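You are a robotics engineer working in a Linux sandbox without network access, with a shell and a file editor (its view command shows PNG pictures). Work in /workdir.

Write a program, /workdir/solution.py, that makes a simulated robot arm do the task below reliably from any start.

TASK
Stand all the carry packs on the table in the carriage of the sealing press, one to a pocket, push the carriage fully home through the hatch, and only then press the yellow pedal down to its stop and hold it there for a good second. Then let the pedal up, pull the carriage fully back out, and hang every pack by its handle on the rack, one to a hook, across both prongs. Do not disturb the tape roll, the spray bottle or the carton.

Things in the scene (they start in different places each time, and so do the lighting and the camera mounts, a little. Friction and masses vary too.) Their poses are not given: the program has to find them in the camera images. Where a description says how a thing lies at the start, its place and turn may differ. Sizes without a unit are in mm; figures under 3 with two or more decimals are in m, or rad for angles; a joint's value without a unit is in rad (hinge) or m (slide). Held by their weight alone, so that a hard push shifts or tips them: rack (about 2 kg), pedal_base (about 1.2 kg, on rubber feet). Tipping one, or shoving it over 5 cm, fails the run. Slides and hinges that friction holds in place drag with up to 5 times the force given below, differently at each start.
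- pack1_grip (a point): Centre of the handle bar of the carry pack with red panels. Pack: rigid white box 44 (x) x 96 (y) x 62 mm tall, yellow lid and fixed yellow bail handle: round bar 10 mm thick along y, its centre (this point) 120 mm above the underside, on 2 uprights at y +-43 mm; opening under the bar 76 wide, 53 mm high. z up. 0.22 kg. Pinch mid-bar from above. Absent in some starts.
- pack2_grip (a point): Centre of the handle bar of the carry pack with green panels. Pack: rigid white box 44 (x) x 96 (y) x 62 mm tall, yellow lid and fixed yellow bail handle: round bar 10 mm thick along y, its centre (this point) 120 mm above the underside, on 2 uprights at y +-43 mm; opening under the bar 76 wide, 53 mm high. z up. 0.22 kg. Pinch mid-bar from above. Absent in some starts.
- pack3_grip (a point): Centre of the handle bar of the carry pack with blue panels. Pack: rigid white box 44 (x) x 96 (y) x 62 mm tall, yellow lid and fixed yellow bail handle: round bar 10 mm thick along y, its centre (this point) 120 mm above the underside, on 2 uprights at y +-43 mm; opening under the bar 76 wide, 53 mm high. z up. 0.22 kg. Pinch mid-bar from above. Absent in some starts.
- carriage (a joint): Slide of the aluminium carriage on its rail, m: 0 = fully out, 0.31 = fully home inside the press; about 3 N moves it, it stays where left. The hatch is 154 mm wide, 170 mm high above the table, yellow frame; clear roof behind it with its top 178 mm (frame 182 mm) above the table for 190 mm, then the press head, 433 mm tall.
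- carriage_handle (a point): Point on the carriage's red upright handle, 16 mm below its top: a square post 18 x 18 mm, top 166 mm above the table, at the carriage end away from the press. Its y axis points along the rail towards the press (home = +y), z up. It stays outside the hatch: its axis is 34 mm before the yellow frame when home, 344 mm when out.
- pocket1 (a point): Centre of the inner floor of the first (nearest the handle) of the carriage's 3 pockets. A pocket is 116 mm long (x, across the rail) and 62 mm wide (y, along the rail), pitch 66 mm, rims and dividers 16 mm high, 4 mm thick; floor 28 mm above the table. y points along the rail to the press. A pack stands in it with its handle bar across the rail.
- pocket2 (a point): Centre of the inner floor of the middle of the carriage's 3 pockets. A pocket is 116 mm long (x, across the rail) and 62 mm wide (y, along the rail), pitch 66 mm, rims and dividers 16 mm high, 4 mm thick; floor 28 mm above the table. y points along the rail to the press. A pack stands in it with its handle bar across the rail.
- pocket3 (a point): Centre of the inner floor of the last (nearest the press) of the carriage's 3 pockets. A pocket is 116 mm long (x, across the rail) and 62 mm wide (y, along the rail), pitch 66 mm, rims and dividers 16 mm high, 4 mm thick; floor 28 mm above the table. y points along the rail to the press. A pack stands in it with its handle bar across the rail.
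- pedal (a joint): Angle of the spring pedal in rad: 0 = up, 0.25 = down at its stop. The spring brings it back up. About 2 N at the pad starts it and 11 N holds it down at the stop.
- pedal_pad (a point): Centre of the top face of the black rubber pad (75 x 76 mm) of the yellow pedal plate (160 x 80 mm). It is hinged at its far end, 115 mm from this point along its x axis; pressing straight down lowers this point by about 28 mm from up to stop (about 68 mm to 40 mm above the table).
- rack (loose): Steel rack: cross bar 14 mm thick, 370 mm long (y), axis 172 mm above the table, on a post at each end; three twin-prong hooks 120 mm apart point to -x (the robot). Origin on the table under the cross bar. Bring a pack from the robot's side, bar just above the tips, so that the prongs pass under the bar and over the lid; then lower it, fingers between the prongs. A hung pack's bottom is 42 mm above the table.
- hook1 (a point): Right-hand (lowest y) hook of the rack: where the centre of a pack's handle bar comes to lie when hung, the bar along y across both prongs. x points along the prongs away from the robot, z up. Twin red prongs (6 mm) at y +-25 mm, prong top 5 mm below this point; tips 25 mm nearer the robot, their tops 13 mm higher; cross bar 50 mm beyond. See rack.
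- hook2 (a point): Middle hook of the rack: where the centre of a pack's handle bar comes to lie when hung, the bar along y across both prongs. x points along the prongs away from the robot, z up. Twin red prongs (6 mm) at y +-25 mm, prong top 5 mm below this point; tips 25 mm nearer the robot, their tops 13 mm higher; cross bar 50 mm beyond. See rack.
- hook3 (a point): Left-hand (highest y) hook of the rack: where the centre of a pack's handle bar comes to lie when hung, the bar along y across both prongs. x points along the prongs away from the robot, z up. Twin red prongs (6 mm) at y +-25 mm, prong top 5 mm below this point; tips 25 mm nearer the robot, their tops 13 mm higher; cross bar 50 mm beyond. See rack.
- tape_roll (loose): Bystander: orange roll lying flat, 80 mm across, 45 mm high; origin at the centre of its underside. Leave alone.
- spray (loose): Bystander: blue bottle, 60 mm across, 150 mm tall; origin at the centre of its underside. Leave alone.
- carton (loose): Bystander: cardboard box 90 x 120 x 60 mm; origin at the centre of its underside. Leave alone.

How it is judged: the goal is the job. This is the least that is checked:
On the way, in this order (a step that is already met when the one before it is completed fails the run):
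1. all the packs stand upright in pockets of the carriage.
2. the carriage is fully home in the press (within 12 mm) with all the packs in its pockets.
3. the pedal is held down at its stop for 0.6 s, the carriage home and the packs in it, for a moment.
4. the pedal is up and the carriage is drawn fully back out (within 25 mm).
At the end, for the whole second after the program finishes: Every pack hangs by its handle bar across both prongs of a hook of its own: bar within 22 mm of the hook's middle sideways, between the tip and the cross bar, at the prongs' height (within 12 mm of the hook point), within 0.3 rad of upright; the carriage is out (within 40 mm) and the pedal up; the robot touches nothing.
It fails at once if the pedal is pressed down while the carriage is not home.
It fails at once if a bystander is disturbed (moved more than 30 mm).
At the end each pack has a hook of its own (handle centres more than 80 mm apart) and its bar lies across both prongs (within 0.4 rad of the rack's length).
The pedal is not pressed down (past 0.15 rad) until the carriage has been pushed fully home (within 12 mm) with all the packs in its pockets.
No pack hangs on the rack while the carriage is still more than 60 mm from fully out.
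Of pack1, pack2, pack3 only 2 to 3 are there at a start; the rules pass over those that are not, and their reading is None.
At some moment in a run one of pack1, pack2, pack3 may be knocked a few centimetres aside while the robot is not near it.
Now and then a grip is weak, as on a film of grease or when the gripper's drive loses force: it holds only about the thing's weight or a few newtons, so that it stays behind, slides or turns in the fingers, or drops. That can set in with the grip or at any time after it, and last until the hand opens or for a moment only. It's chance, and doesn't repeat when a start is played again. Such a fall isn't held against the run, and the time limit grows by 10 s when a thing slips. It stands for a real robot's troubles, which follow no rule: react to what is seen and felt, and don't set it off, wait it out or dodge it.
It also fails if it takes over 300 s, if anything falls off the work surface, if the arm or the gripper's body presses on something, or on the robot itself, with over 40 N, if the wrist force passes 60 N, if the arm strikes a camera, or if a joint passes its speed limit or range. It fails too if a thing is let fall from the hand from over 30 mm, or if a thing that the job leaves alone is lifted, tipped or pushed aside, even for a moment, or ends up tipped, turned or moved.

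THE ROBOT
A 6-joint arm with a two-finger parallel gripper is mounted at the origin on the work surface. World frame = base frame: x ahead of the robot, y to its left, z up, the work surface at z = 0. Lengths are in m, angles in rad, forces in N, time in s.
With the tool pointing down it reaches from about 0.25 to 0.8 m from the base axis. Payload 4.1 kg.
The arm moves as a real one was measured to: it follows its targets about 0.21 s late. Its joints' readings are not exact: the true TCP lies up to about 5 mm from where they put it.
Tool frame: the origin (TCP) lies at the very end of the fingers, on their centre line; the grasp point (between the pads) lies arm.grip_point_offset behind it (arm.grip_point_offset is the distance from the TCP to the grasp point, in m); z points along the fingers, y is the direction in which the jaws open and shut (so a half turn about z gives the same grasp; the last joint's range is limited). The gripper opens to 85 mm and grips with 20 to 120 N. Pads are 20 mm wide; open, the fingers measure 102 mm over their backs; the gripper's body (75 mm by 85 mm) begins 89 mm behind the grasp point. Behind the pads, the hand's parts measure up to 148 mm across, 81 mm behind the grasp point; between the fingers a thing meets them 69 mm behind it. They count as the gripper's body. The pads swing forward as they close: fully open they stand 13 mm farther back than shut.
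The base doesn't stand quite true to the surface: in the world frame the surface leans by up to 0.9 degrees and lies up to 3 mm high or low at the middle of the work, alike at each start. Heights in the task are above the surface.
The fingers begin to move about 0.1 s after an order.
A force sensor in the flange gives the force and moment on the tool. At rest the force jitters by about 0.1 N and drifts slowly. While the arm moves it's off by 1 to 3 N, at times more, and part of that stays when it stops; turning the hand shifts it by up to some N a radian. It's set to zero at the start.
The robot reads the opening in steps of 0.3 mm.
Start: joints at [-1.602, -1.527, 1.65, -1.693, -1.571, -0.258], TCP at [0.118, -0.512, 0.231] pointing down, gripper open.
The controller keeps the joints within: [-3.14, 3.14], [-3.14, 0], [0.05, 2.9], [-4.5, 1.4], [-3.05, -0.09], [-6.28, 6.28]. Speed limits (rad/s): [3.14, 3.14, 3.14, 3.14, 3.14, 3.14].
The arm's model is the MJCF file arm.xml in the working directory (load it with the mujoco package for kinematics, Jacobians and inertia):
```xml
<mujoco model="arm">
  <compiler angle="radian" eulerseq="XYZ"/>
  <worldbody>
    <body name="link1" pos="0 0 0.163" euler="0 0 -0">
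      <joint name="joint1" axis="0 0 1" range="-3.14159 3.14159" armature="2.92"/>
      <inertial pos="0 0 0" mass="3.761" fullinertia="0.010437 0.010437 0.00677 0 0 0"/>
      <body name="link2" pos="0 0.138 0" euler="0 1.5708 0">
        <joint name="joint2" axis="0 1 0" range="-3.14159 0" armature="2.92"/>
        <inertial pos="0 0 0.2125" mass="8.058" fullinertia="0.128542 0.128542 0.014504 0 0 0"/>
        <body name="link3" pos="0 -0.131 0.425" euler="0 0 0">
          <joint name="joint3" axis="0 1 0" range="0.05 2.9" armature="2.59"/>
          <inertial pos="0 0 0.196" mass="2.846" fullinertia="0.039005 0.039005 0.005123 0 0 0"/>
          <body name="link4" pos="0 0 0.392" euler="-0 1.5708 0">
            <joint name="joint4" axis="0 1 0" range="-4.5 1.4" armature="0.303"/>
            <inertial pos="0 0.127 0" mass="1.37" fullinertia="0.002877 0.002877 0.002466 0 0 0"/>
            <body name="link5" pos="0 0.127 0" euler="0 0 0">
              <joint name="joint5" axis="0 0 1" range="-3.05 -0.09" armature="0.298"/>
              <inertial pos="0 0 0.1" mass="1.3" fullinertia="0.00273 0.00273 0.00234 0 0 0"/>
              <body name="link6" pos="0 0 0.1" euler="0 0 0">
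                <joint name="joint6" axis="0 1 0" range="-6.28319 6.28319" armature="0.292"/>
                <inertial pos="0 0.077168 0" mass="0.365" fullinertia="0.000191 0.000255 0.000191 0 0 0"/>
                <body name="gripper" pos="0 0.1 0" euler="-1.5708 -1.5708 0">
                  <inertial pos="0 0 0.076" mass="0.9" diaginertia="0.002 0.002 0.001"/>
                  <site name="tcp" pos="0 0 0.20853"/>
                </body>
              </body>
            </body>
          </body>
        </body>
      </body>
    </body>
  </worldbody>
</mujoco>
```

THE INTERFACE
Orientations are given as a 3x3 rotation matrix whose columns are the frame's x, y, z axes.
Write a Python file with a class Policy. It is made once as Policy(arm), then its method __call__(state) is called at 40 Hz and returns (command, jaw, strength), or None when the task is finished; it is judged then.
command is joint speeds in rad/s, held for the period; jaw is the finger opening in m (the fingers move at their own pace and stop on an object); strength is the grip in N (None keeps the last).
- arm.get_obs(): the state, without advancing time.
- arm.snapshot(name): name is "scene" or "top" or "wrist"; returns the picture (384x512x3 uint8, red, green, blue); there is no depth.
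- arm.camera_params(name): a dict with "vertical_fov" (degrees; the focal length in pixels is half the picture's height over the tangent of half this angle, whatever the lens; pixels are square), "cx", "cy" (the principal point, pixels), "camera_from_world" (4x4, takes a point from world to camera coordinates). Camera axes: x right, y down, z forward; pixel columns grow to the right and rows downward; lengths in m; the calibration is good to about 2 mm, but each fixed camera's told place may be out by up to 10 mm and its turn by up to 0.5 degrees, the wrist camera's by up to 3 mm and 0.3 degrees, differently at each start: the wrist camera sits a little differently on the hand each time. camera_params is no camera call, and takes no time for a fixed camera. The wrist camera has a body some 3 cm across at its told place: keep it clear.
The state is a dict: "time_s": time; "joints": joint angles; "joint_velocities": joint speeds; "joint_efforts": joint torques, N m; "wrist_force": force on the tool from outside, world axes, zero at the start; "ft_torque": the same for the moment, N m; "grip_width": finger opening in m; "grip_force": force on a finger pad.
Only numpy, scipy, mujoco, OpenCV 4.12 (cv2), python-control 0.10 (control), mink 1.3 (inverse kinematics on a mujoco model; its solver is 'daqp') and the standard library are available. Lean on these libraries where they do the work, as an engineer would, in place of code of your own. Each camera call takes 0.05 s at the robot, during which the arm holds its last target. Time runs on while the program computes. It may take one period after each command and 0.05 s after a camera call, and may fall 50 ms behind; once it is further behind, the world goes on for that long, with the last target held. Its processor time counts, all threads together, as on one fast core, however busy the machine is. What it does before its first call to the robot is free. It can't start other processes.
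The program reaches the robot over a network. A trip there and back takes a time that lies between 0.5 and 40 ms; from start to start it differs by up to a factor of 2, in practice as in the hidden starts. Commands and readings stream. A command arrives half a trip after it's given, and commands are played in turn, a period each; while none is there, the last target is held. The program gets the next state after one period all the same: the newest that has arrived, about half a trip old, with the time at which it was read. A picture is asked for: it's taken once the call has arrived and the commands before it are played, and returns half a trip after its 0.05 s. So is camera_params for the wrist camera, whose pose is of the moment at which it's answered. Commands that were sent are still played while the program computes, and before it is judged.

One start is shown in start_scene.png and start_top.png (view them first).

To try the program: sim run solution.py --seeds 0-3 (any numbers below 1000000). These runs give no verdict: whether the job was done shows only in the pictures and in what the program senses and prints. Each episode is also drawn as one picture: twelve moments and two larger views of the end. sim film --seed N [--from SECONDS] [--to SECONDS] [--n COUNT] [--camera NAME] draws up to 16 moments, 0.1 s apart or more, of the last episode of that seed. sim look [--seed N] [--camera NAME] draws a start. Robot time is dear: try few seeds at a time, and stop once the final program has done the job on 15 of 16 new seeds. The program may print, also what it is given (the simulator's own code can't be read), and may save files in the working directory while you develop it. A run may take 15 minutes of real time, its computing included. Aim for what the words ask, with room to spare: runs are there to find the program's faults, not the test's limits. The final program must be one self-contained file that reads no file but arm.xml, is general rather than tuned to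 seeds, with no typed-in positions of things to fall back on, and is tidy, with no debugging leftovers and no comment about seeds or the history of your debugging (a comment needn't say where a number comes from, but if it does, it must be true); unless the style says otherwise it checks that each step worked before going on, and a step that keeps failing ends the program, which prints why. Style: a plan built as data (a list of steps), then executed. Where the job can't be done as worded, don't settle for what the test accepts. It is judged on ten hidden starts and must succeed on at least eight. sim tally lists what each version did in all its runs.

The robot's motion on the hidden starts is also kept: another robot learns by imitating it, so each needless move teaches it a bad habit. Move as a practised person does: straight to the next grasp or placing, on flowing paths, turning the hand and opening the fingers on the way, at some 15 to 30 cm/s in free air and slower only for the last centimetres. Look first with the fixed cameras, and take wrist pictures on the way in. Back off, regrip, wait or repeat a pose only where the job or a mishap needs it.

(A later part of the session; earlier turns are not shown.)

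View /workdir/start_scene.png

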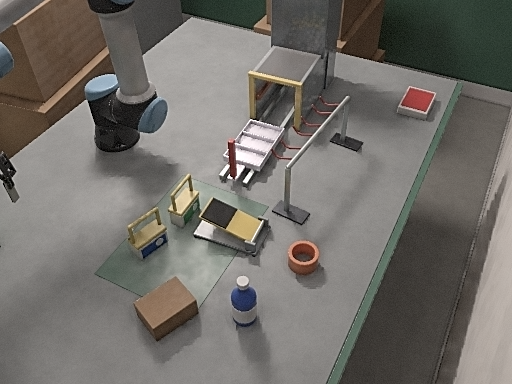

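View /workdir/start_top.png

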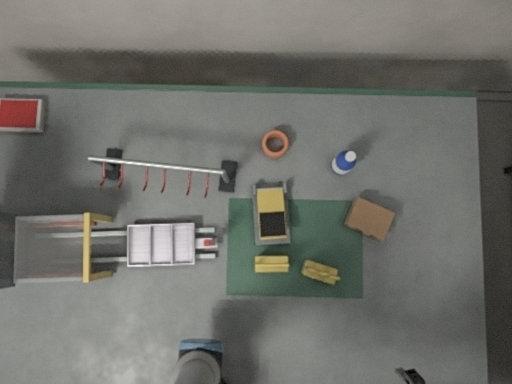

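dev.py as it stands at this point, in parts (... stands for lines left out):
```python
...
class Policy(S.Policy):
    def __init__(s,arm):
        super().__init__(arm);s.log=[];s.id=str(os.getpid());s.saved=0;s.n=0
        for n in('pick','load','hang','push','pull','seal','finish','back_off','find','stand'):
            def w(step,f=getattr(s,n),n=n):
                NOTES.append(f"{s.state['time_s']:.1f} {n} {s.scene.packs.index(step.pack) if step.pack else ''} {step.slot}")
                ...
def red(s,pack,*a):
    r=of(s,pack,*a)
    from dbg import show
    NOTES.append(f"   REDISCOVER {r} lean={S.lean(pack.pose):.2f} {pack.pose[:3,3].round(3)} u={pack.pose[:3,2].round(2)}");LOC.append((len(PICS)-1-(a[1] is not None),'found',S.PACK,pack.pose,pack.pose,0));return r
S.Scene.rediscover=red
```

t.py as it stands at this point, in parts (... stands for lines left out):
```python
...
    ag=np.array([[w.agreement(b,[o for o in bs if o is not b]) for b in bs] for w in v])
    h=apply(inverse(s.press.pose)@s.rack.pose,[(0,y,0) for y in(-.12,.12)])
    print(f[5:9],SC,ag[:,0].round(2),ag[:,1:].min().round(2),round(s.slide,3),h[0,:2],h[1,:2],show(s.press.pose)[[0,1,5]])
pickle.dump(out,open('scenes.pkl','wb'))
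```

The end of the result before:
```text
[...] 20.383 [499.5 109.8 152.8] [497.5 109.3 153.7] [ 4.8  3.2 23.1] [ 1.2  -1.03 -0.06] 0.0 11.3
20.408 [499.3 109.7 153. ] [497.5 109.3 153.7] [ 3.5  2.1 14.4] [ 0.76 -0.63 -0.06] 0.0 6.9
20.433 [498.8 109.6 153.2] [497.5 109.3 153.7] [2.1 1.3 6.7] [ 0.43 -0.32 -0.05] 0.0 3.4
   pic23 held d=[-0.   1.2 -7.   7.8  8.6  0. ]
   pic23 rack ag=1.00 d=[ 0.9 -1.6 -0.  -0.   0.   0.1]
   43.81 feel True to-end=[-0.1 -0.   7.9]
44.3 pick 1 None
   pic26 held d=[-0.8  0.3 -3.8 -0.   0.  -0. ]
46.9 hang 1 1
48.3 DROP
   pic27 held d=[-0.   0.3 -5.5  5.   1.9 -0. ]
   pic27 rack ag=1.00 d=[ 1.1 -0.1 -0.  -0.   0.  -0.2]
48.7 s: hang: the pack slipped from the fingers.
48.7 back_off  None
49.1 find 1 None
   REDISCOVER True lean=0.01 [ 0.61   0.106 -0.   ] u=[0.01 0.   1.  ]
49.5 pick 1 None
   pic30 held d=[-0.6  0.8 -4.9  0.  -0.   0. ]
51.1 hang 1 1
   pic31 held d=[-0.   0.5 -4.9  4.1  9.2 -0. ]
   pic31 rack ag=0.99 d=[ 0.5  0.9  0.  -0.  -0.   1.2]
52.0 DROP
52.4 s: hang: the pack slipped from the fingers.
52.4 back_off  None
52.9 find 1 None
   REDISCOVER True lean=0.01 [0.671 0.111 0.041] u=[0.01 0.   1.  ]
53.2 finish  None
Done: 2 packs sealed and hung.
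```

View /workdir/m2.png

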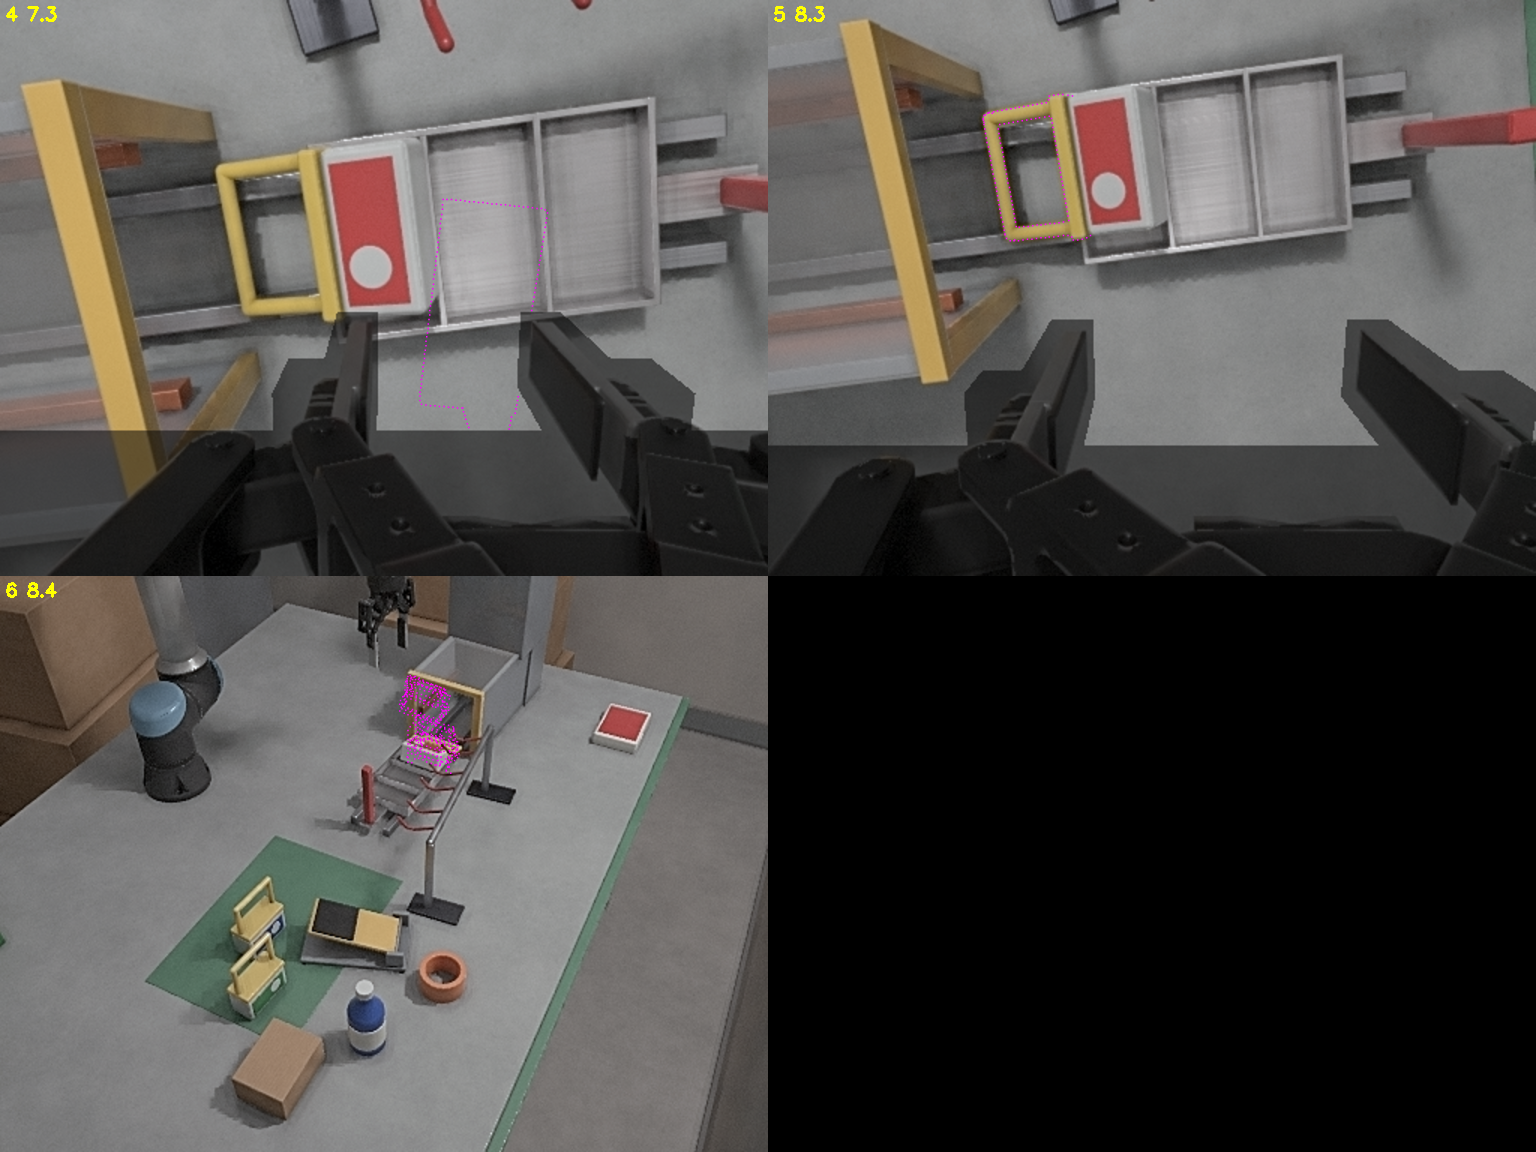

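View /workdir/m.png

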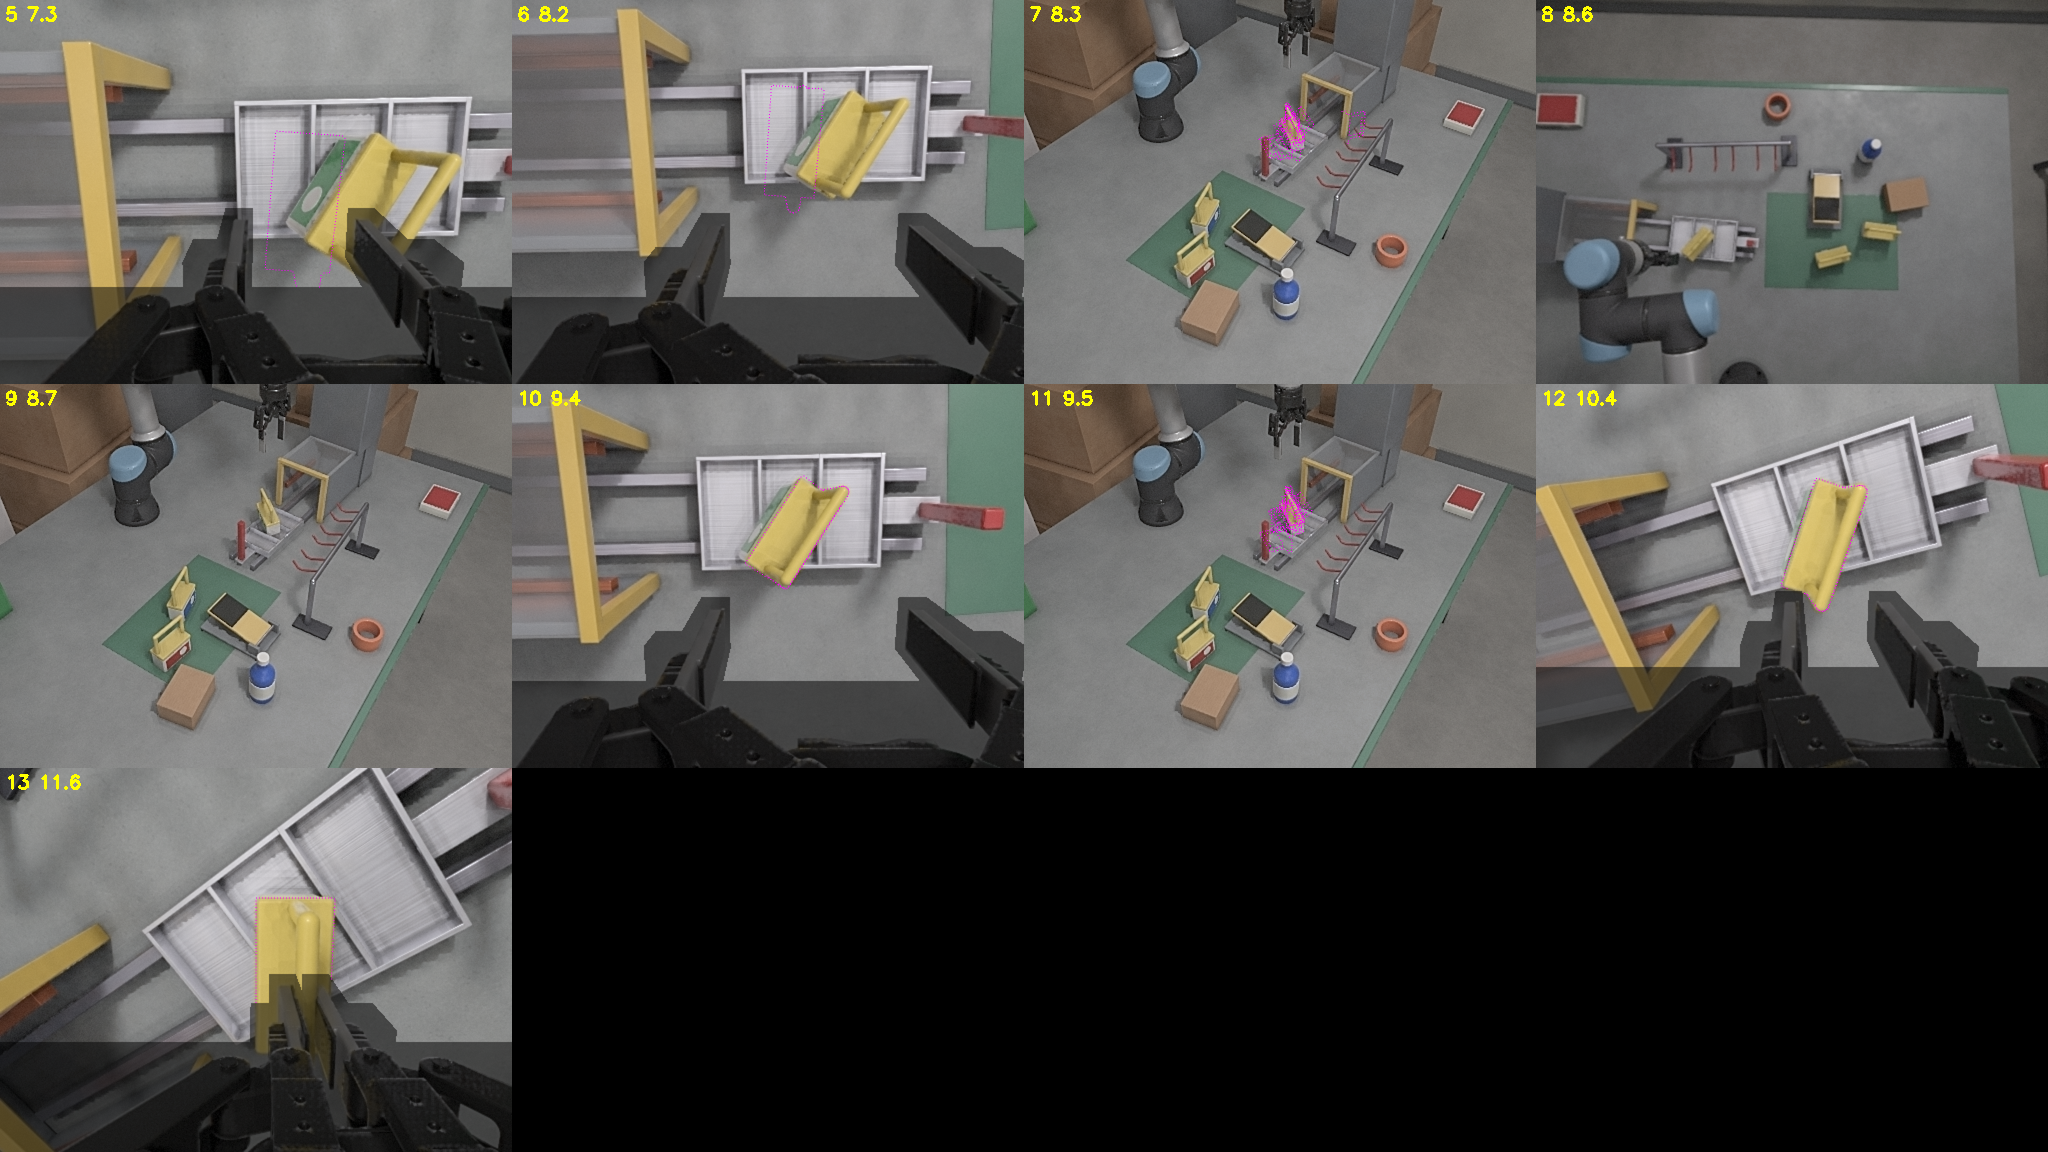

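```bash
cd /workdir; python - <<'E'
from ed import ed
s=open('part1.py').read()
a=s.index("    def settled(self");b=s.index("    def guess_place")
s=s[:a]+'''    def snap(self, T):
        """A pack's pose, set exactly level if it stands on the table or in a pocket, or hangs straight."""
        for z, kind in zip(RESTS, (None, "pocket", "hook")):
            rest = levelled(T, z)
            if (lean(T) < 0.07 and abs(height(T[:3, 3]) - z) < 0.009
                    and (kind is None or self.seated(Body(PACK, rest), kind) is not None)):
                return rest
        return T

    def rediscover(self, pack, view, side=None):
        """Find a lost pack in a wrist picture: upright, or with a side view too, however it lies."""
        others = [*self.others(pack), Body(FRAME, self.press.pose)]
        lies = [((0, 0, z), (0, 0, 0)) for z in RESTS]
        if side:
            lies += [((-0.06 * np.sin(tilt), 0, z), (0, tilt, 0)) for z, tilt in
                     ((0.035, 0.3), (0.035, 0.65), (0.025, 1.1), (0.023, 1.57), (0.065, 1.57), (0.065, 1.9))]
            lies += [((0, 0.06 * np.sin(tilt), z), (tilt, 0, 0)) for z, tilt in ((0.035, 0.3), (0.049, 1.57))]
        best = 0, None
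        for position, tilt in lies:
            span = np.pi if any(tilt) else np.pi / 2
            guess = view.search(PACK, levelled(pack.pose, 0) @ pose(position, tilt),
                                np.arange(-span, span, 0.2), 0.16, others, cell=3)[1]
            body = Body(PACK, locate(view, PACK, guess, others, 0.03, 0.1 * np.arange(-2, 3), LOOSE)[0], LOOSE)
            adjust([body], [view], others)
            agreement = view.agreement(body, others)
            score = agreement + (0.3 * side.agreement(body, others) if side else 0)
            if (agreement > (0.75 if side else 0.9) and score > best[0] and view.visible(body, others) > 0.5
                    and height(apply(body.pose, PACK[-1].points)).min() > -0.012):
                best = score, body.pose
        if best[1] is not None:
            pack.pose = self.snap(best[1])
        return best[1] is not None

    def open_ground(self, pack):
        """The nearest place on the robot's side of the table with room all round for standing a pack up."""
        spots = np.array([(x, y, 0, 0) for x in np.arange(0.22, 0.5, 0.02) for y in np.arange(-0.5, 0.4, 0.02)
                          if 0.33 < np.hypot(x, y) < 0.62])
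        space = upright_box(np.eye(4), (both(0.06), both(0.12), (0, 0.3)))
        room = gaps(spots, space[None], self.solids(pack)).min(axis=1)
        return spots[np.argmax(np.minimum(room, 0.03) - 0.02 * np.hypot(*(spots[:, :2] - pack.pose[:2, 3]).T)), :2]

'''+s[b:]
s=s.replace('''def rail_between''','''def levelled(T, z):
    """A pack's pose stood upright under its bar, its underside z above the table."""
    x, y, _ = apply(inverse(TABLE) @ T, BAR)
    return on_table(x, y, np.arctan2(-T[0, 1], T[1, 1])) @ pose((0, 0, z))


def at_rest(T):
    return any(np.allclose(T, levelled(T, z), atol=5e-4) for z in RESTS)


def rail_between''')
s=s.replace('''    def shows(self, body):
        return sum(map(len, self.outline(body, self.blind).values())) > 50
''','''    def visible(self, body, others=()):
        """The share of the body's outline that is in the picture and hidden neither by the hand nor by others."""
        centred = copy.copy(self)
        centred.centre = 2 * self.centre - self.project(apply(body.pose, body.shape[0].points).mean(axis=0))
        seen, whole = (sum(map(len, view.outline(body, hidden).values())) for view, hidden in
                       ((self, self.covered_by(others)), (centred, np.zeros_like(self.blind))))
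        return seen / max(whole, 1)

    def shows(self, body, others=()):
        """Whether enough of the body's outline is visible for a fit."""
        return sum(map(len, self.outline(body, self.covered_by(others)).values())) > 50
''')
s=s.replace('''        plate = Body([box(None, (-0.05, 0.12), both(0.045), (0.04, 0.075))], self.pedal.pose)
        known = [plate, self.press,''','''        known = [Body(PLATE, self.pedal.pose), self.press,''').replace('''        plate = Body([box(None, (-0.05, 0.12), both(0.045), (0.04, 0.075))], self.pedal.pose)
        taken = [plate, *''','''        taken = [Body(PLATE, self.pedal.pose), *''').replace('''# The heights of a pack''','''PLATE = [box(None, (-0.05, 0.12), both(0.045), (0.04, 0.075))]

# The heights of a pack''').replace("(-0.008, -0.003)))]\n\nPLATE","(-0.008, -0.003)))]\nPLATE")
open('part1.py','w').write(s)

ed('part2.py','''# The hand's parts around the TCP with the yaw at 0, above the fingers.
HAND_SOLIDS = [(both(0.020), both(0.060), (0.050, 0.110)), ((-0.04, 0.085), both(0.045), (0.110, 0.300))]
''','','''def gaps(path''','''def hand_solids(x, opening, in_hand=None):
    """Upright boxes around the hand and a held pack, tilted as at the pose x, about the TCP at a yaw of 0."""
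    T = pose(rotvec=(0, 0, -x[3])) @ tool_pose(np.r_[0, 0, 0, x[3:]])
    half = opening / 2
    solids = [upright_box(T, ranges) for ranges in (
        (both(0.011), both(half + 0.009), (-0.045, 0)),                 # fingers
        (both(0.020), both(half + 0.028), (-0.070, -0.045)),            # knuckles
        (both(0.020), both(0.064 + half / 4), (-0.125, -0.070)),        # linkage
        (both(0.040), both(0.045), (-0.300, -0.108)),                   # body
        ((0.045, 0.087), (-0.043, 0), (-0.210, -0.168)))]               # camera
    if in_hand is not None:
        solids += [upright_box(T @ in_hand, ranges) for ranges in CARRIED_SOLIDS]
    return np.array(solids)


def clearance(poses, opening, still, in_hand=None):
    return min(gaps(x, hand_solids(x, opening, in_hand), still).min() for x in poses)


def gaps(path''','''    plan = [Step("stand", pack) for pack in todo if pack is not held and lean(pack.pose) > MOST_LEAN]
''','''    plan = []
''','''    kind = "hook" if scene.sealed''','''    for pack in scene.packs:
        if lean(pack.pose) > MOST_LEAN and held in (None, pack):
            roomy = held is None and roomiest_swing(scene, pack)[0] > 0.004
            return [Step("stand" if roomy else "shift", pack), Step("replan")]

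    kind = "hook" if scene.sealed''','''def make_plan(''','''def roomiest_swing(scene, pack):
    """The hand's path that swings a fallen pack up over its lowest edge, and its clearance."""
    T = pack.pose
    on_end = abs(T[2, 1]) > 0.7
    grip = apply(T, BAR + (0, 0.043 * np.sign(T[2, 1]), -0.008) if on_end else BAR)
    rod_axis = T[:2, 2] if on_end else T[:2, 1]
    yaw = (np.arctan2(rod_axis[1], rod_axis[0]) + 0.8 + np.pi / 2) % np.pi - np.pi / 2 - 0.8
    depth = np.clip(height(grip) - 0.006, 0.004, 0.019)
    start = tool_pose(np.r_[-depth * UP, yaw, 0, 0])
    base = apply(T, PACK[-1].points[::2])
    edge = base[np.argsort(base[:, 2])[:2]].mean(axis=0)
    axis = np.cross(T[:3, 2], UP) / np.sin(lean(T))
    options = []
    for tilt in (0.45, 0.2, 0.0):
        path = [coordinates(pose(edge + apply(pose(rotvec=share * lean(T) * axis), grip - edge) + 0.004 * share * UP,
                                 tilt * share * axis) @ start, yaw) for share in np.linspace(0, 1, 12)]
        # The fingers work close to what the pack lies on, so they are checked from a little higher up.
        room = clearance([raised(x, 0.1 * (i == 0)) for i, x in enumerate([path[0], *path])], 0.034, scene.solids(pack))
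        options.append((min(room, 0.01), path))
    return max(options, key=lambda option: option[0])


def make_plan(''','''        # The fingers work close to what the pack lies on, so they are checked from a little higher up.
        room = clearance([raised(x, 0.1 * (i == 0)) for i, x in enumerate([path[0], *path])], 0.034, scene.solids(pack))
''','''        room = clearance([raised(path[0], 0.1), raised(path[0], 0.05), *path], 0.034, scene.solids(pack))
''')

s=open('part3.py').read()
def rep(a,b,new):
    global s
    i=s.index(a);j=s.index(b,i) if b else len(s);s=s[:i]+new+s[j:]
rep("                plan = [Step(\"back_off\")","    # ------------------------------------------------------------ senses",'''                plan = [Step("back_off"), Step("find"), Step("replan")]

''')
s=s.replace('''            step = plan.pop(0)
''','''            step = plan.pop(0)
            if step.action == "replan":
                plan = make_plan(self.scene, self.held)
                continue
''')
rep("    def sight_pack(","    def sight_fixture",'''    def sight_pack(self, view, pack, least=0.72):
        """Find a pack in a wrist picture, at or near where it was. Returns whether it was found."""
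        others = self.scene.others(pack)
        first = STANDING if at_rest(pack.pose) else LOOSE
        for radius, turns, freedom in ((0.022, [0], first), (0.08, 0.16 * np.arange(-5, 6), first)):
            T, agreement = locate(view, PACK, pack.pose, others, radius, turns, freedom)
            if agreement > least and view.visible(Body(PACK, T), others) > 0.25:
                pack.pose = self.scene.snap(T)
                return True
        return False

    def sight_others(self, view, pack):
        """Bring the other packs that a picture shows up to date. Returns those that are missing from it."""
        shown = [other for other in self.scene.packs if other is not pack
                 and view.visible(other, self.scene.others(other)) > 0.4]
        return [other for other in shown if not self.sight_pack(view, other, 0.6)]

''')
rep("    def watch_grip","    def watch(self)",'''    def watch_grip(self):
        if self.held and (self.state["grip_width"] < 0.004 or self.state["grip_force"] < 0.05):
            self.hand.settle(raised(self.here(), 0.003))
            self.held.pose = self.tool() @ self.in_hand
            self.lose([self.held], "the pack slipped from the fingers")

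''')
rep("    def lose(","    def give_way",'''    def lose(self, packs, why):
        self.held = None
        self.lost += [pack for pack in packs if pack not in self.lost]
        raise Mishap(why)

''')
s=s.replace("self.lose(pack,","self.lose([pack],")
rep("    def hand_solids","    def travel",'')
s=s.replace("self.hand_solids(np.zeros(6)), self.scene.solids(),","hand_solids(goal, self.hand.jaw), self.scene.solids(),")
rep("    def descend","    def close",'''    def descend(self, grasp, distance, pace=1.0):
        yield from self.follow([backed(grasp, distance), backed(grasp, 0.010), grasp],
                               pace * np.array([0.15, 0.13, 0.08]))
        yield from self.arrive(0.012 * pace)

''')
rep("    def pinch_pose","    def hold_pose",'''    def pinch_pose(self, pack, near_yaw):
        """The hand pose that pinches a pack's bar: in the middle and in line with the pack if there is room."""
        still, options = self.scene.solids(pack), []
        for roll, along in itertools.product((0, 0.15, -0.15, 0.3, -0.3), (0, 0.015, -0.015)):
            grip = pack.pose @ pose(BAR + (0, along, 0), (0, roll, 0)) @ pose((0, 0, -self.arm.grip_point_offset))
            x = min((coordinates(grip @ pose(rotvec=(0, 0, turn)) @ POINT_DOWN, near_yaw) for turn in both(np.pi / 2)),
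                    key=lambda x: abs(x[3] - near_yaw))
            room = clearance([x, backed(x, 0.025), backed(x, 0.05)], self.hand.jaw, still)
            if room > 0.003:
                return x
            options.append((room, x))
        room, x = max(options, key=lambda option: option[0])
        if room < -0.004:
            raise Mishap("there is no room for the hand at the pack's handle")
        return x

''')
rep("    def pick(self","    def carry",'''    def pick(self, step):
        pack, scene = step.pack, self.scene
        in_the_open = apply(inverse(scene.carriage()), pack.pose[:3, 3])[1] < -0.06
        self.hand.jaw = 0.052 if in_the_open else 0.036
        grasp = self.pinch_pose(pack, -1.2 if in_the_open else -0.6)
        for _ in range(3):
            expected = grasp
            yield from self.travel(backed(expected, 0.050))
            view = self.wrist_view()
            if not self.sight_pack(view, pack):
                yield from self.arrive(0.005)
                view = self.wrist_view()
                if not self.sight_pack(view, pack):
                    self.lose([pack], "the pack is not where it was")
            grasp = self.pinch_pose(pack, expected[3])
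            if np.linalg.norm((grasp - expected) * METRIC) < 0.025:
                break
        yield from self.descend(grasp, 0.036, 1.0 if at_rest(pack.pose) else 0.4)
        self.hand.jaw, self.hand.strength = 0.0, GRIP
        yield
        self.sight_others(view, pack)
        width = yield from self.close(GRIP)
        if not 0.005 < width < 0.012:
            self.lose([pack], f"the fingers closed to {1000 * width:.0f} mm, not on the bar")
        self.held, self.in_hand = pack, inverse(tool_pose(grasp)) @ pack.pose
        self.sight_grasp(self.wrist_view())
        self.touched_at = self.state["time_s"]

''')
rep("        start = self.hand.aim.copy()","        side = np.r_",'''        still, opening = self.scene.solids(self.held), self.state["grip_width"]
        lowest = np.min(height(apply(self.tool() @ self.in_hand, PACK[-1].points)))
        for rise in (max(0.055 - lowest, 0.015), 0.03, 0.012):
            start = raised(self.hand.aim, rise)
            overhead = still[still[:, 2] - still[:, 5] > 0.1]
            if clearance([raised(self.hand.aim, z) for z in np.linspace(0, rise, 6)[1:]],
                         opening, overhead, self.in_hand) > 0:
                break
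        start[4:] = pose(rotvec=(0, 0, start[3] - goal[3]))[:2, :2] @ goal[4:]
''')
s=s.replace("best_route(sketches, self.hand_solids(goal), self.scene.solids(self.held),","best_route(sketches, hand_solids(goal, opening, self.in_hand), still,")
s=s.replace("[0.04, 0.06, 0.018]","[0.04, 0.05, 0.018]")
rep("        pack.pose = scene.level(","    def load(",'''        pack.pose = levelled(self.tool() @ self.in_hand, height(scene.seat(kind, slot)[:3, 3]))
        yield from self.let_go(0.034, 0.048)
        view = self.wrist_view()
        if not self.sight_pack(view, pack) or scene.seated(pack, kind) != slot:
            self.lose([pack], f"the pack does not sit in its {kind}")
        if kind == "pocket":
            loaded = [other for other in scene.packs if scene.seated(other, kind) is not None]
            missing = self.sight_others(view, pack)
            moved = [other for other in loaded if other in missing or scene.seated(other, kind) is None]
            if moved:
                self.lose(moved, "another pack is out of its pocket")

''')
s=s.replace('''                raise Mishap("the handle slipped''','''                hand.settle(self.here())
                raise Mishap("the handle slipped''')
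s=s.replace('''over(PAD_UP, 0.035)], [0.10, 0.2], unwatched)''','''over(PAD_UP, 0.085)], [0.10, 0.18], unwatched)''').replace('''        scene.sealed = True
''','''        if not self.sight_fixture(self.wrist_view(), scene.pedal):
            raise Mishap("the pedal did not come up")
        scene.sealed = True
''')
rep("    def finish(",None,'''    def finish(self, step):
        """Draw the hand clear and see from the side that every pack still hangs."""
        scene = self.scene
        yield from self.follow([raised(self.hand.aim, 0.04)], 0.18)
        yield from self.arrive(0.004)
        view = self.fixed_view("scene", scene.cameras["scene"])
        doubtful = [pack for pack in scene.packs if pack not in self.confirmed
                    and view.search(PACK, pack.pose, [0], 0.015, scene.others(pack))[0] < 0.2]
        if doubtful:
            self.confirmed += doubtful
            self.lose(doubtful, "a pack cannot be seen on its hook")

    # ------------------------------------------------------------ after a mishap

    def back_off(self, step):
        """With a pack, go back a little the way it came; without, open the fingers and lift them clear."""
        self.hand.settle(self.hand.smoothed)
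        self.touched_at = self.state["time_s"]
        if self.held:
            way = np.array(self.track)[::-1]
            yield from self.follow(way[arc_length(way) < 0.03], 0.08, self.watch_grip)
            yield from self.arrive(0.003, self.watch_grip)
            if lean(self.tool() @ self.in_hand) < MOST_LEAN:
                self.sight_held(self.wrist_view())
        else:
            yield from self.let_go(max(self.hand.jaw, self.state["grip_width"] + 0.012, 0.034), 0.045, unwatched)

    def find(self, step):
        """Look for the packs that are not where they should be, from higher up if need be."""
        scene = self.scene
        while self.lost:
            pack = self.lost[0]
            yield from self.arrive(0.008)
            view = self.wrist_view()
            found = scene.rediscover(pack, view)
            for attempt in range(4):
                if found:
                    break
                if attempt:
                    scene.guess_place(pack, [self.fixed_view(*camera) for camera in scene.cameras.items()])
                lookout = np.r_[apply(pack.pose, BAR / 2)[:2], 0.28, (ALONG + ACROSS) / 2, 0, 0]
                lookout[3] = np.clip(self.hand.aim[3], ALONG, ACROSS) if attempt < 2 else (ALONG, ACROSS)[attempt - 2]
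                lookout[:3] -= 0.03 * tool_pose(lookout)[:3, 0]
                self.hand.jaw = 0.085
                yield from self.travel(lookout)
                yield from self.arrive(0.003)
                view = self.wrist_view()
                found = scene.rediscover(pack, view, self.fixed_view("scene", scene.cameras["scene"]))
            if not found:
                raise Mishap("a pack cannot be found")
            self.lost.pop(0)
            if not self.lost and step.pack is None:
                step = Step("find", pack)
                self.lost += self.sight_others(view, pack)

    def stand(self, step):
        """Pinch a fallen pack's handle lightly, so that it can turn, and swing the pack upright."""
        pack, hand = step.pack, self.hand
        path = roomiest_swing(self.scene, pack)[1]
        hand.jaw = 0.034
        yield from self.travel(backed(path[0], 0.08))
        yield from self.descend(path[0], 0.05, 0.35)
        yield from self.arrive(0.002)
        self.lost.append(pack)
        hand.jaw, hand.strength = 0.0092, 20
        yield from self.wait(0.5, watch=unwatched)
        self.touched_at = self.state["time_s"]
        yield from self.follow(path, 0.10)
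        yield from self.arrive(0.003)
        pack.pose = levelled(self.tool() @ pose(rotvec=(0, 0, np.pi / 2)) @ pose(-BAR), 0)
        yield from self.let_go(0.050, 0.06)
        yield from self.find(step)
        if lean(pack.pose) > MOST_LEAN:
            raise Mishap("the pack fell over again")

    def shift(self, step):
        """Take a fallen pack by its box and lay it down on open ground."""
        pack, scene, hand = step.pack, self.scene, self.hand
        if not self.held:
            T = pack.pose
            top = np.argmax(abs(T[2, :2]))
            down, jaws = -np.sign(T[2, top]) * T[:3, top], T[:3, 0 if top else 2]
            tcp = apply(T, (0, 0, 0.031)) - down * ((0.022, 0.048)[top] - 0.020)
            grasps = [coordinates(np.r_[np.c_[np.cross(y, down), y, down, tcp], [[0, 0, 0, 1]]], -0.8)
                      for y in (jaws, -jaws)]
            grasp = min(grasps, key=lambda x: abs(x[3] + 0.8))
            hand.jaw = 0.068 if top else 0.083
            if clearance([backed(grasp, d) for d in (0.006, 0.04, 0.08)], hand.jaw, scene.solids(pack)) < -0.004:
                raise Mishap("there is no room for the hand at the fallen pack")
            yield from self.travel(backed(grasp, 0.08))
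            yield from self.descend(grasp, 0.05, 0.35)
            if (yield from self.close(30)) < 0.035:
                self.lose([pack], "the fingers missed the fallen pack")
            self.held, self.in_hand = pack, inverse(tool_pose(grasp)) @ T
            self.touched_at = self.state["time_s"]
        goal = np.r_[scene.open_ground(pack), 0, ACROSS if abs(self.in_hand[1, 2]) > 0.7 else ALONG, 0, 0]
        goal[2] = 0.055 - height(apply(tool_pose(goal) @ self.in_hand, PACK[-1].points)).min()
        yield from self.follow(*(yield from self.carry(goal, goal)))
        yield from self.feel([raised(goal, -0.045), raised(goal, -0.070)], [0.05, 0.018], -UP, 3.5, self.watch_grip)
        pack.pose = self.tool() @ self.in_hand
        self.lost.append(pack)
        yield from self.let_go(0.085, 0.10)
        yield from self.find(step)
''')
s=s.replace('''    def let_go(self, opening, rise):''','''    def let_go(self, opening, rise, watch=None):''').replace("backed(self.hand.aim, rise)], 0.18)","backed(self.hand.aim, rise)], 0.18, watch)")
s=s.replace('''        self.touched_at = -np.inf
''','''        self.confirmed = []         # hung packs that the side camera missed and the wrist camera checked
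        self.touched_at = -np.inf   # when the fingers last took or left something
''')
open('part3.py','w').write(s)
ed('dev.py',"'find','stand')","'find','stand','shift')","(a[1] is not None)","(len(a)>1)")
E
cat > tip.py <<'E'
import sys,os;sys.path.insert(0,'/workdir')
import dev,numpy as np,solution as S
class Policy(dev.Policy):
    """Lays the first pack on its side, then stops once it is loaded."""
    n=0;done=False
    def place(s,*a):
        if s.done:
            yield from super().place(*a);raise SystemExit
        s.done=True;pack=s.held;rng=np.random.default_rng()
        x=s.hand.aim.copy();yield from s.follow([S.raised(x,.06)],.15)
        y=np.r_[.29,-.1,x[2]+.06,rng.uniform(-2,0),0,0]
        yield from s.follow([y],.2)
        z=y.copy();z[4:]=S.tool_pose(y)[:2,0]*rng.choice([-.8,.8]);z[2]=.105
        yield from s.follow([z],.15,S.unwatched);yield from s.arrive(.003,S.unwatched)
        pack.pose=s.tool()@s.in_hand
        yield from s.let_go(.06,.05)
        s.lose([pack],'tipped')
    def __call__(s,st):
        try:return super().__call__(st)
        except SystemExit:print('loaded');return None
E
cat part1.py part2.py part3.py > solution.py
cat > t6.py <<'E'
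from rd import *
import time
sc=pickle.load(open('scenes.pkl','rb'))
for rid,k,wi,si in(('5211','s18',5,None),('5211','s18',10,11),('5210','s20',5,6),('5217','s22',6,7),('5217','s22',10,11)):
    R=load(rid);s=sc[k];s.packs=s.packs[:1];p=s.packs[0];v=view(R['pic'][wi]);p.pose=S.on_table(*v.unproject(v.centre,0.05)[:2],1.57);t=time.time()
    r=s.rediscover(p,v,view(R['pic'][si]) if si else None);print(rid,wi,r,S.lean(p.pose).round(2),show(p.pose),time.time()-t)
E
python t6.py; sh go.sh 30-31 tip.py;  for i in $(grep -oP 'id \K\d+' out); do python rd.py $i | grep -v "pack ag"; done
```

```text
5211 5 True 0.01 [0.4112 0.252  0.0299 0.0068 0.0101 1.4692] 0.08252453804016113
5211 10 True 0.01 [0.4127 0.253  0.0299 0.0067 0.0101 1.4594] 0.30460095405578613
5210 5 True 1.81 [ 0.4958  0.2343  0.0639 -1.3165  1.4218  1.0347] 0.30649375915527344
5217 6 True 0.3 [ 0.432   0.1518  0.0419  0.1093  0.3538 -2.2581] 0.3154749870300293
5217 10 True 0.23 [ 0.4288  0.1446  0.048   0.2327 -0.0231  0.8752] 0.3063364028930664
seed 30: ran (30.77 s, 1.45 s of it while the program computed)
  peaks : {'wrist_N': 18.81, 'joint_speed': 0.73}
    id 12739
    7.2 s: load: tipped.
    13.9 s: shift: the fingers missed the fallen pack.
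    loaded
seed 31: ran (23.74 s, 1.19 s of it while the program computed)
  peaks : {'wrist_N': 3.29, 'joint_speed': 0.32}
    id 12740
    6.9 s: load: tipped.
    17.8 s: stand: the pack fell over again.
    19.0 s: shift: there is no room for the hand at the fallen pack.
    19.9 s: shift: there is no room for the hand at the fallen pack.
    20.7 s: shift: there is no room for the hand at the fallen pack.
    21.6 s: shift: there is no room for the hand at the fallen pack.
    22.4 s: shift: there is no room for the hand at the fallen pack.
    Stopped: shift failed 5 times, at last because there is no room for the hand at the fallen pack.
2 run
0.1 pick 0 None
   route len=0.45 room=60 ends=233,60 zmax=0.231
   pic3 held d=[-0.1 -1.7  0.6  0.   0.  -0. ]
3.6 load 0 2
7.2 s: load: tipped.
7.2 back_off  None
7.6 find  None
   REDISCOVER False lean=0.79 [ 0.357 -0.074  0.034] u=[-0.66 -0.26  0.7 ]
   route len=0.30 room=22 ends=22,79 zmax=0.304
   REDISCOVER True lean=1.92 [ 0.178 -0.153  0.065] u=[ 0.88  0.34 -0.34]
9.9 shift 0 None
   route len=0.19 room=27 ends=93,27 zmax=0.280
13.9 s: shift: the fingers missed the fallen pack.
13.9 back_off  None
14.3 find  None
   REDISCOVER False lean=1.92 [ 0.178 -0.153  0.065] u=[ 0.88  0.34 -0.34]
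   route len=0.28 room=-9 ends=-9,-8 zmax=0.288
   REDISCOVER True lean=1.57 [ 0.338 -0.091  0.041] u=[-0.93 -0.37 -0.  ]
16.5 stand 0 None
   route len=0.20 room=-2 ends=-2,6 zmax=0.280
23.4 find 0 None
   REDISCOVER True lean=0.01 [ 0.362 -0.078  0.003] u=[0.01 0.   1.  ]
23.8 pick 0 None
   route len=0.12 room=29 ends=51,29 zmax=0.180
   pic12 held d=[ 0.1  0.8 -0.6  0.   0.   0. ]
25.6 load 0 2
   route len=0.37 room=12 ends=20,12 zmax=0.179
   pic13 held d=[-0.   1.4 -5.9 12.4  8.9 -0. ]
   pic13 press ag=0.72 d=[ 5.6  3.6 -0.  -0.  -0.  -6. ]
   28.96 feel True to-end=[-0.1 -0.   7. ]
0.1 pick 0 None
   route len=0.45 room=60 ends=253,60 zmax=0.231
   pic3 held d=[-0.3 -0.5  6.9 -0.   0.  -0. ]
3.6 load 0 1
6.9 s: load: tipped.
6.9 back_off  None
7.3 find  None
   REDISCOVER False lean=0.79 [ 0.219 -0.091  0.034] u=[ 0.71 -0.09  0.7 ]
   route len=0.30 room=22 ends=22,36 zmax=0.305
   REDISCOVER True lean=1.44 [ 0.245 -0.096  0.017] u=[ 0.98 -0.13  0.13]
9.6 stand 0 None
   route len=0.19 room=43 ends=43,64 zmax=0.280
16.2 find 0 None
   REDISCOVER False lean=0.01 [ 0.228 -0.094  0.004] u=[0.01 0.   1.  ]
   route len=0.16 room=-1 ends=-1,4 zmax=0.289
   REDISCOVER True lean=1.60 [ 0.161 -0.082  0.044] u=[ 0.99 -0.14 -0.03]
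17.8 s: stand: the pack fell over again.
17.8 back_off  None
19.0 find  None
19.0 shift 0 None
19.0 s: shift: there is no room for the hand at the fallen pack.
19.0 back_off  None
19.9 find  None
19.9 shift 0 None
19.9 s: shift: there is no room for the hand at the fallen pack.
19.9 back_off  None
20.7 find  None
20.7 shift 0 None
20.7 s: shift: there is no room for the hand at the fallen pack.
20.7 back_off  None
21.6 find  None
21.6 shift 0 None
21.6 s: shift: there is no room for the hand at the fallen pack.
21.6 back_off  None
22.4 find  None
22.4 shift 0 None
22.4 s: shift: there is no room for the hand at the fallen pack.
Stopped: shift failed 5 times, at last because there is no room for the hand at the fallen pack.
```

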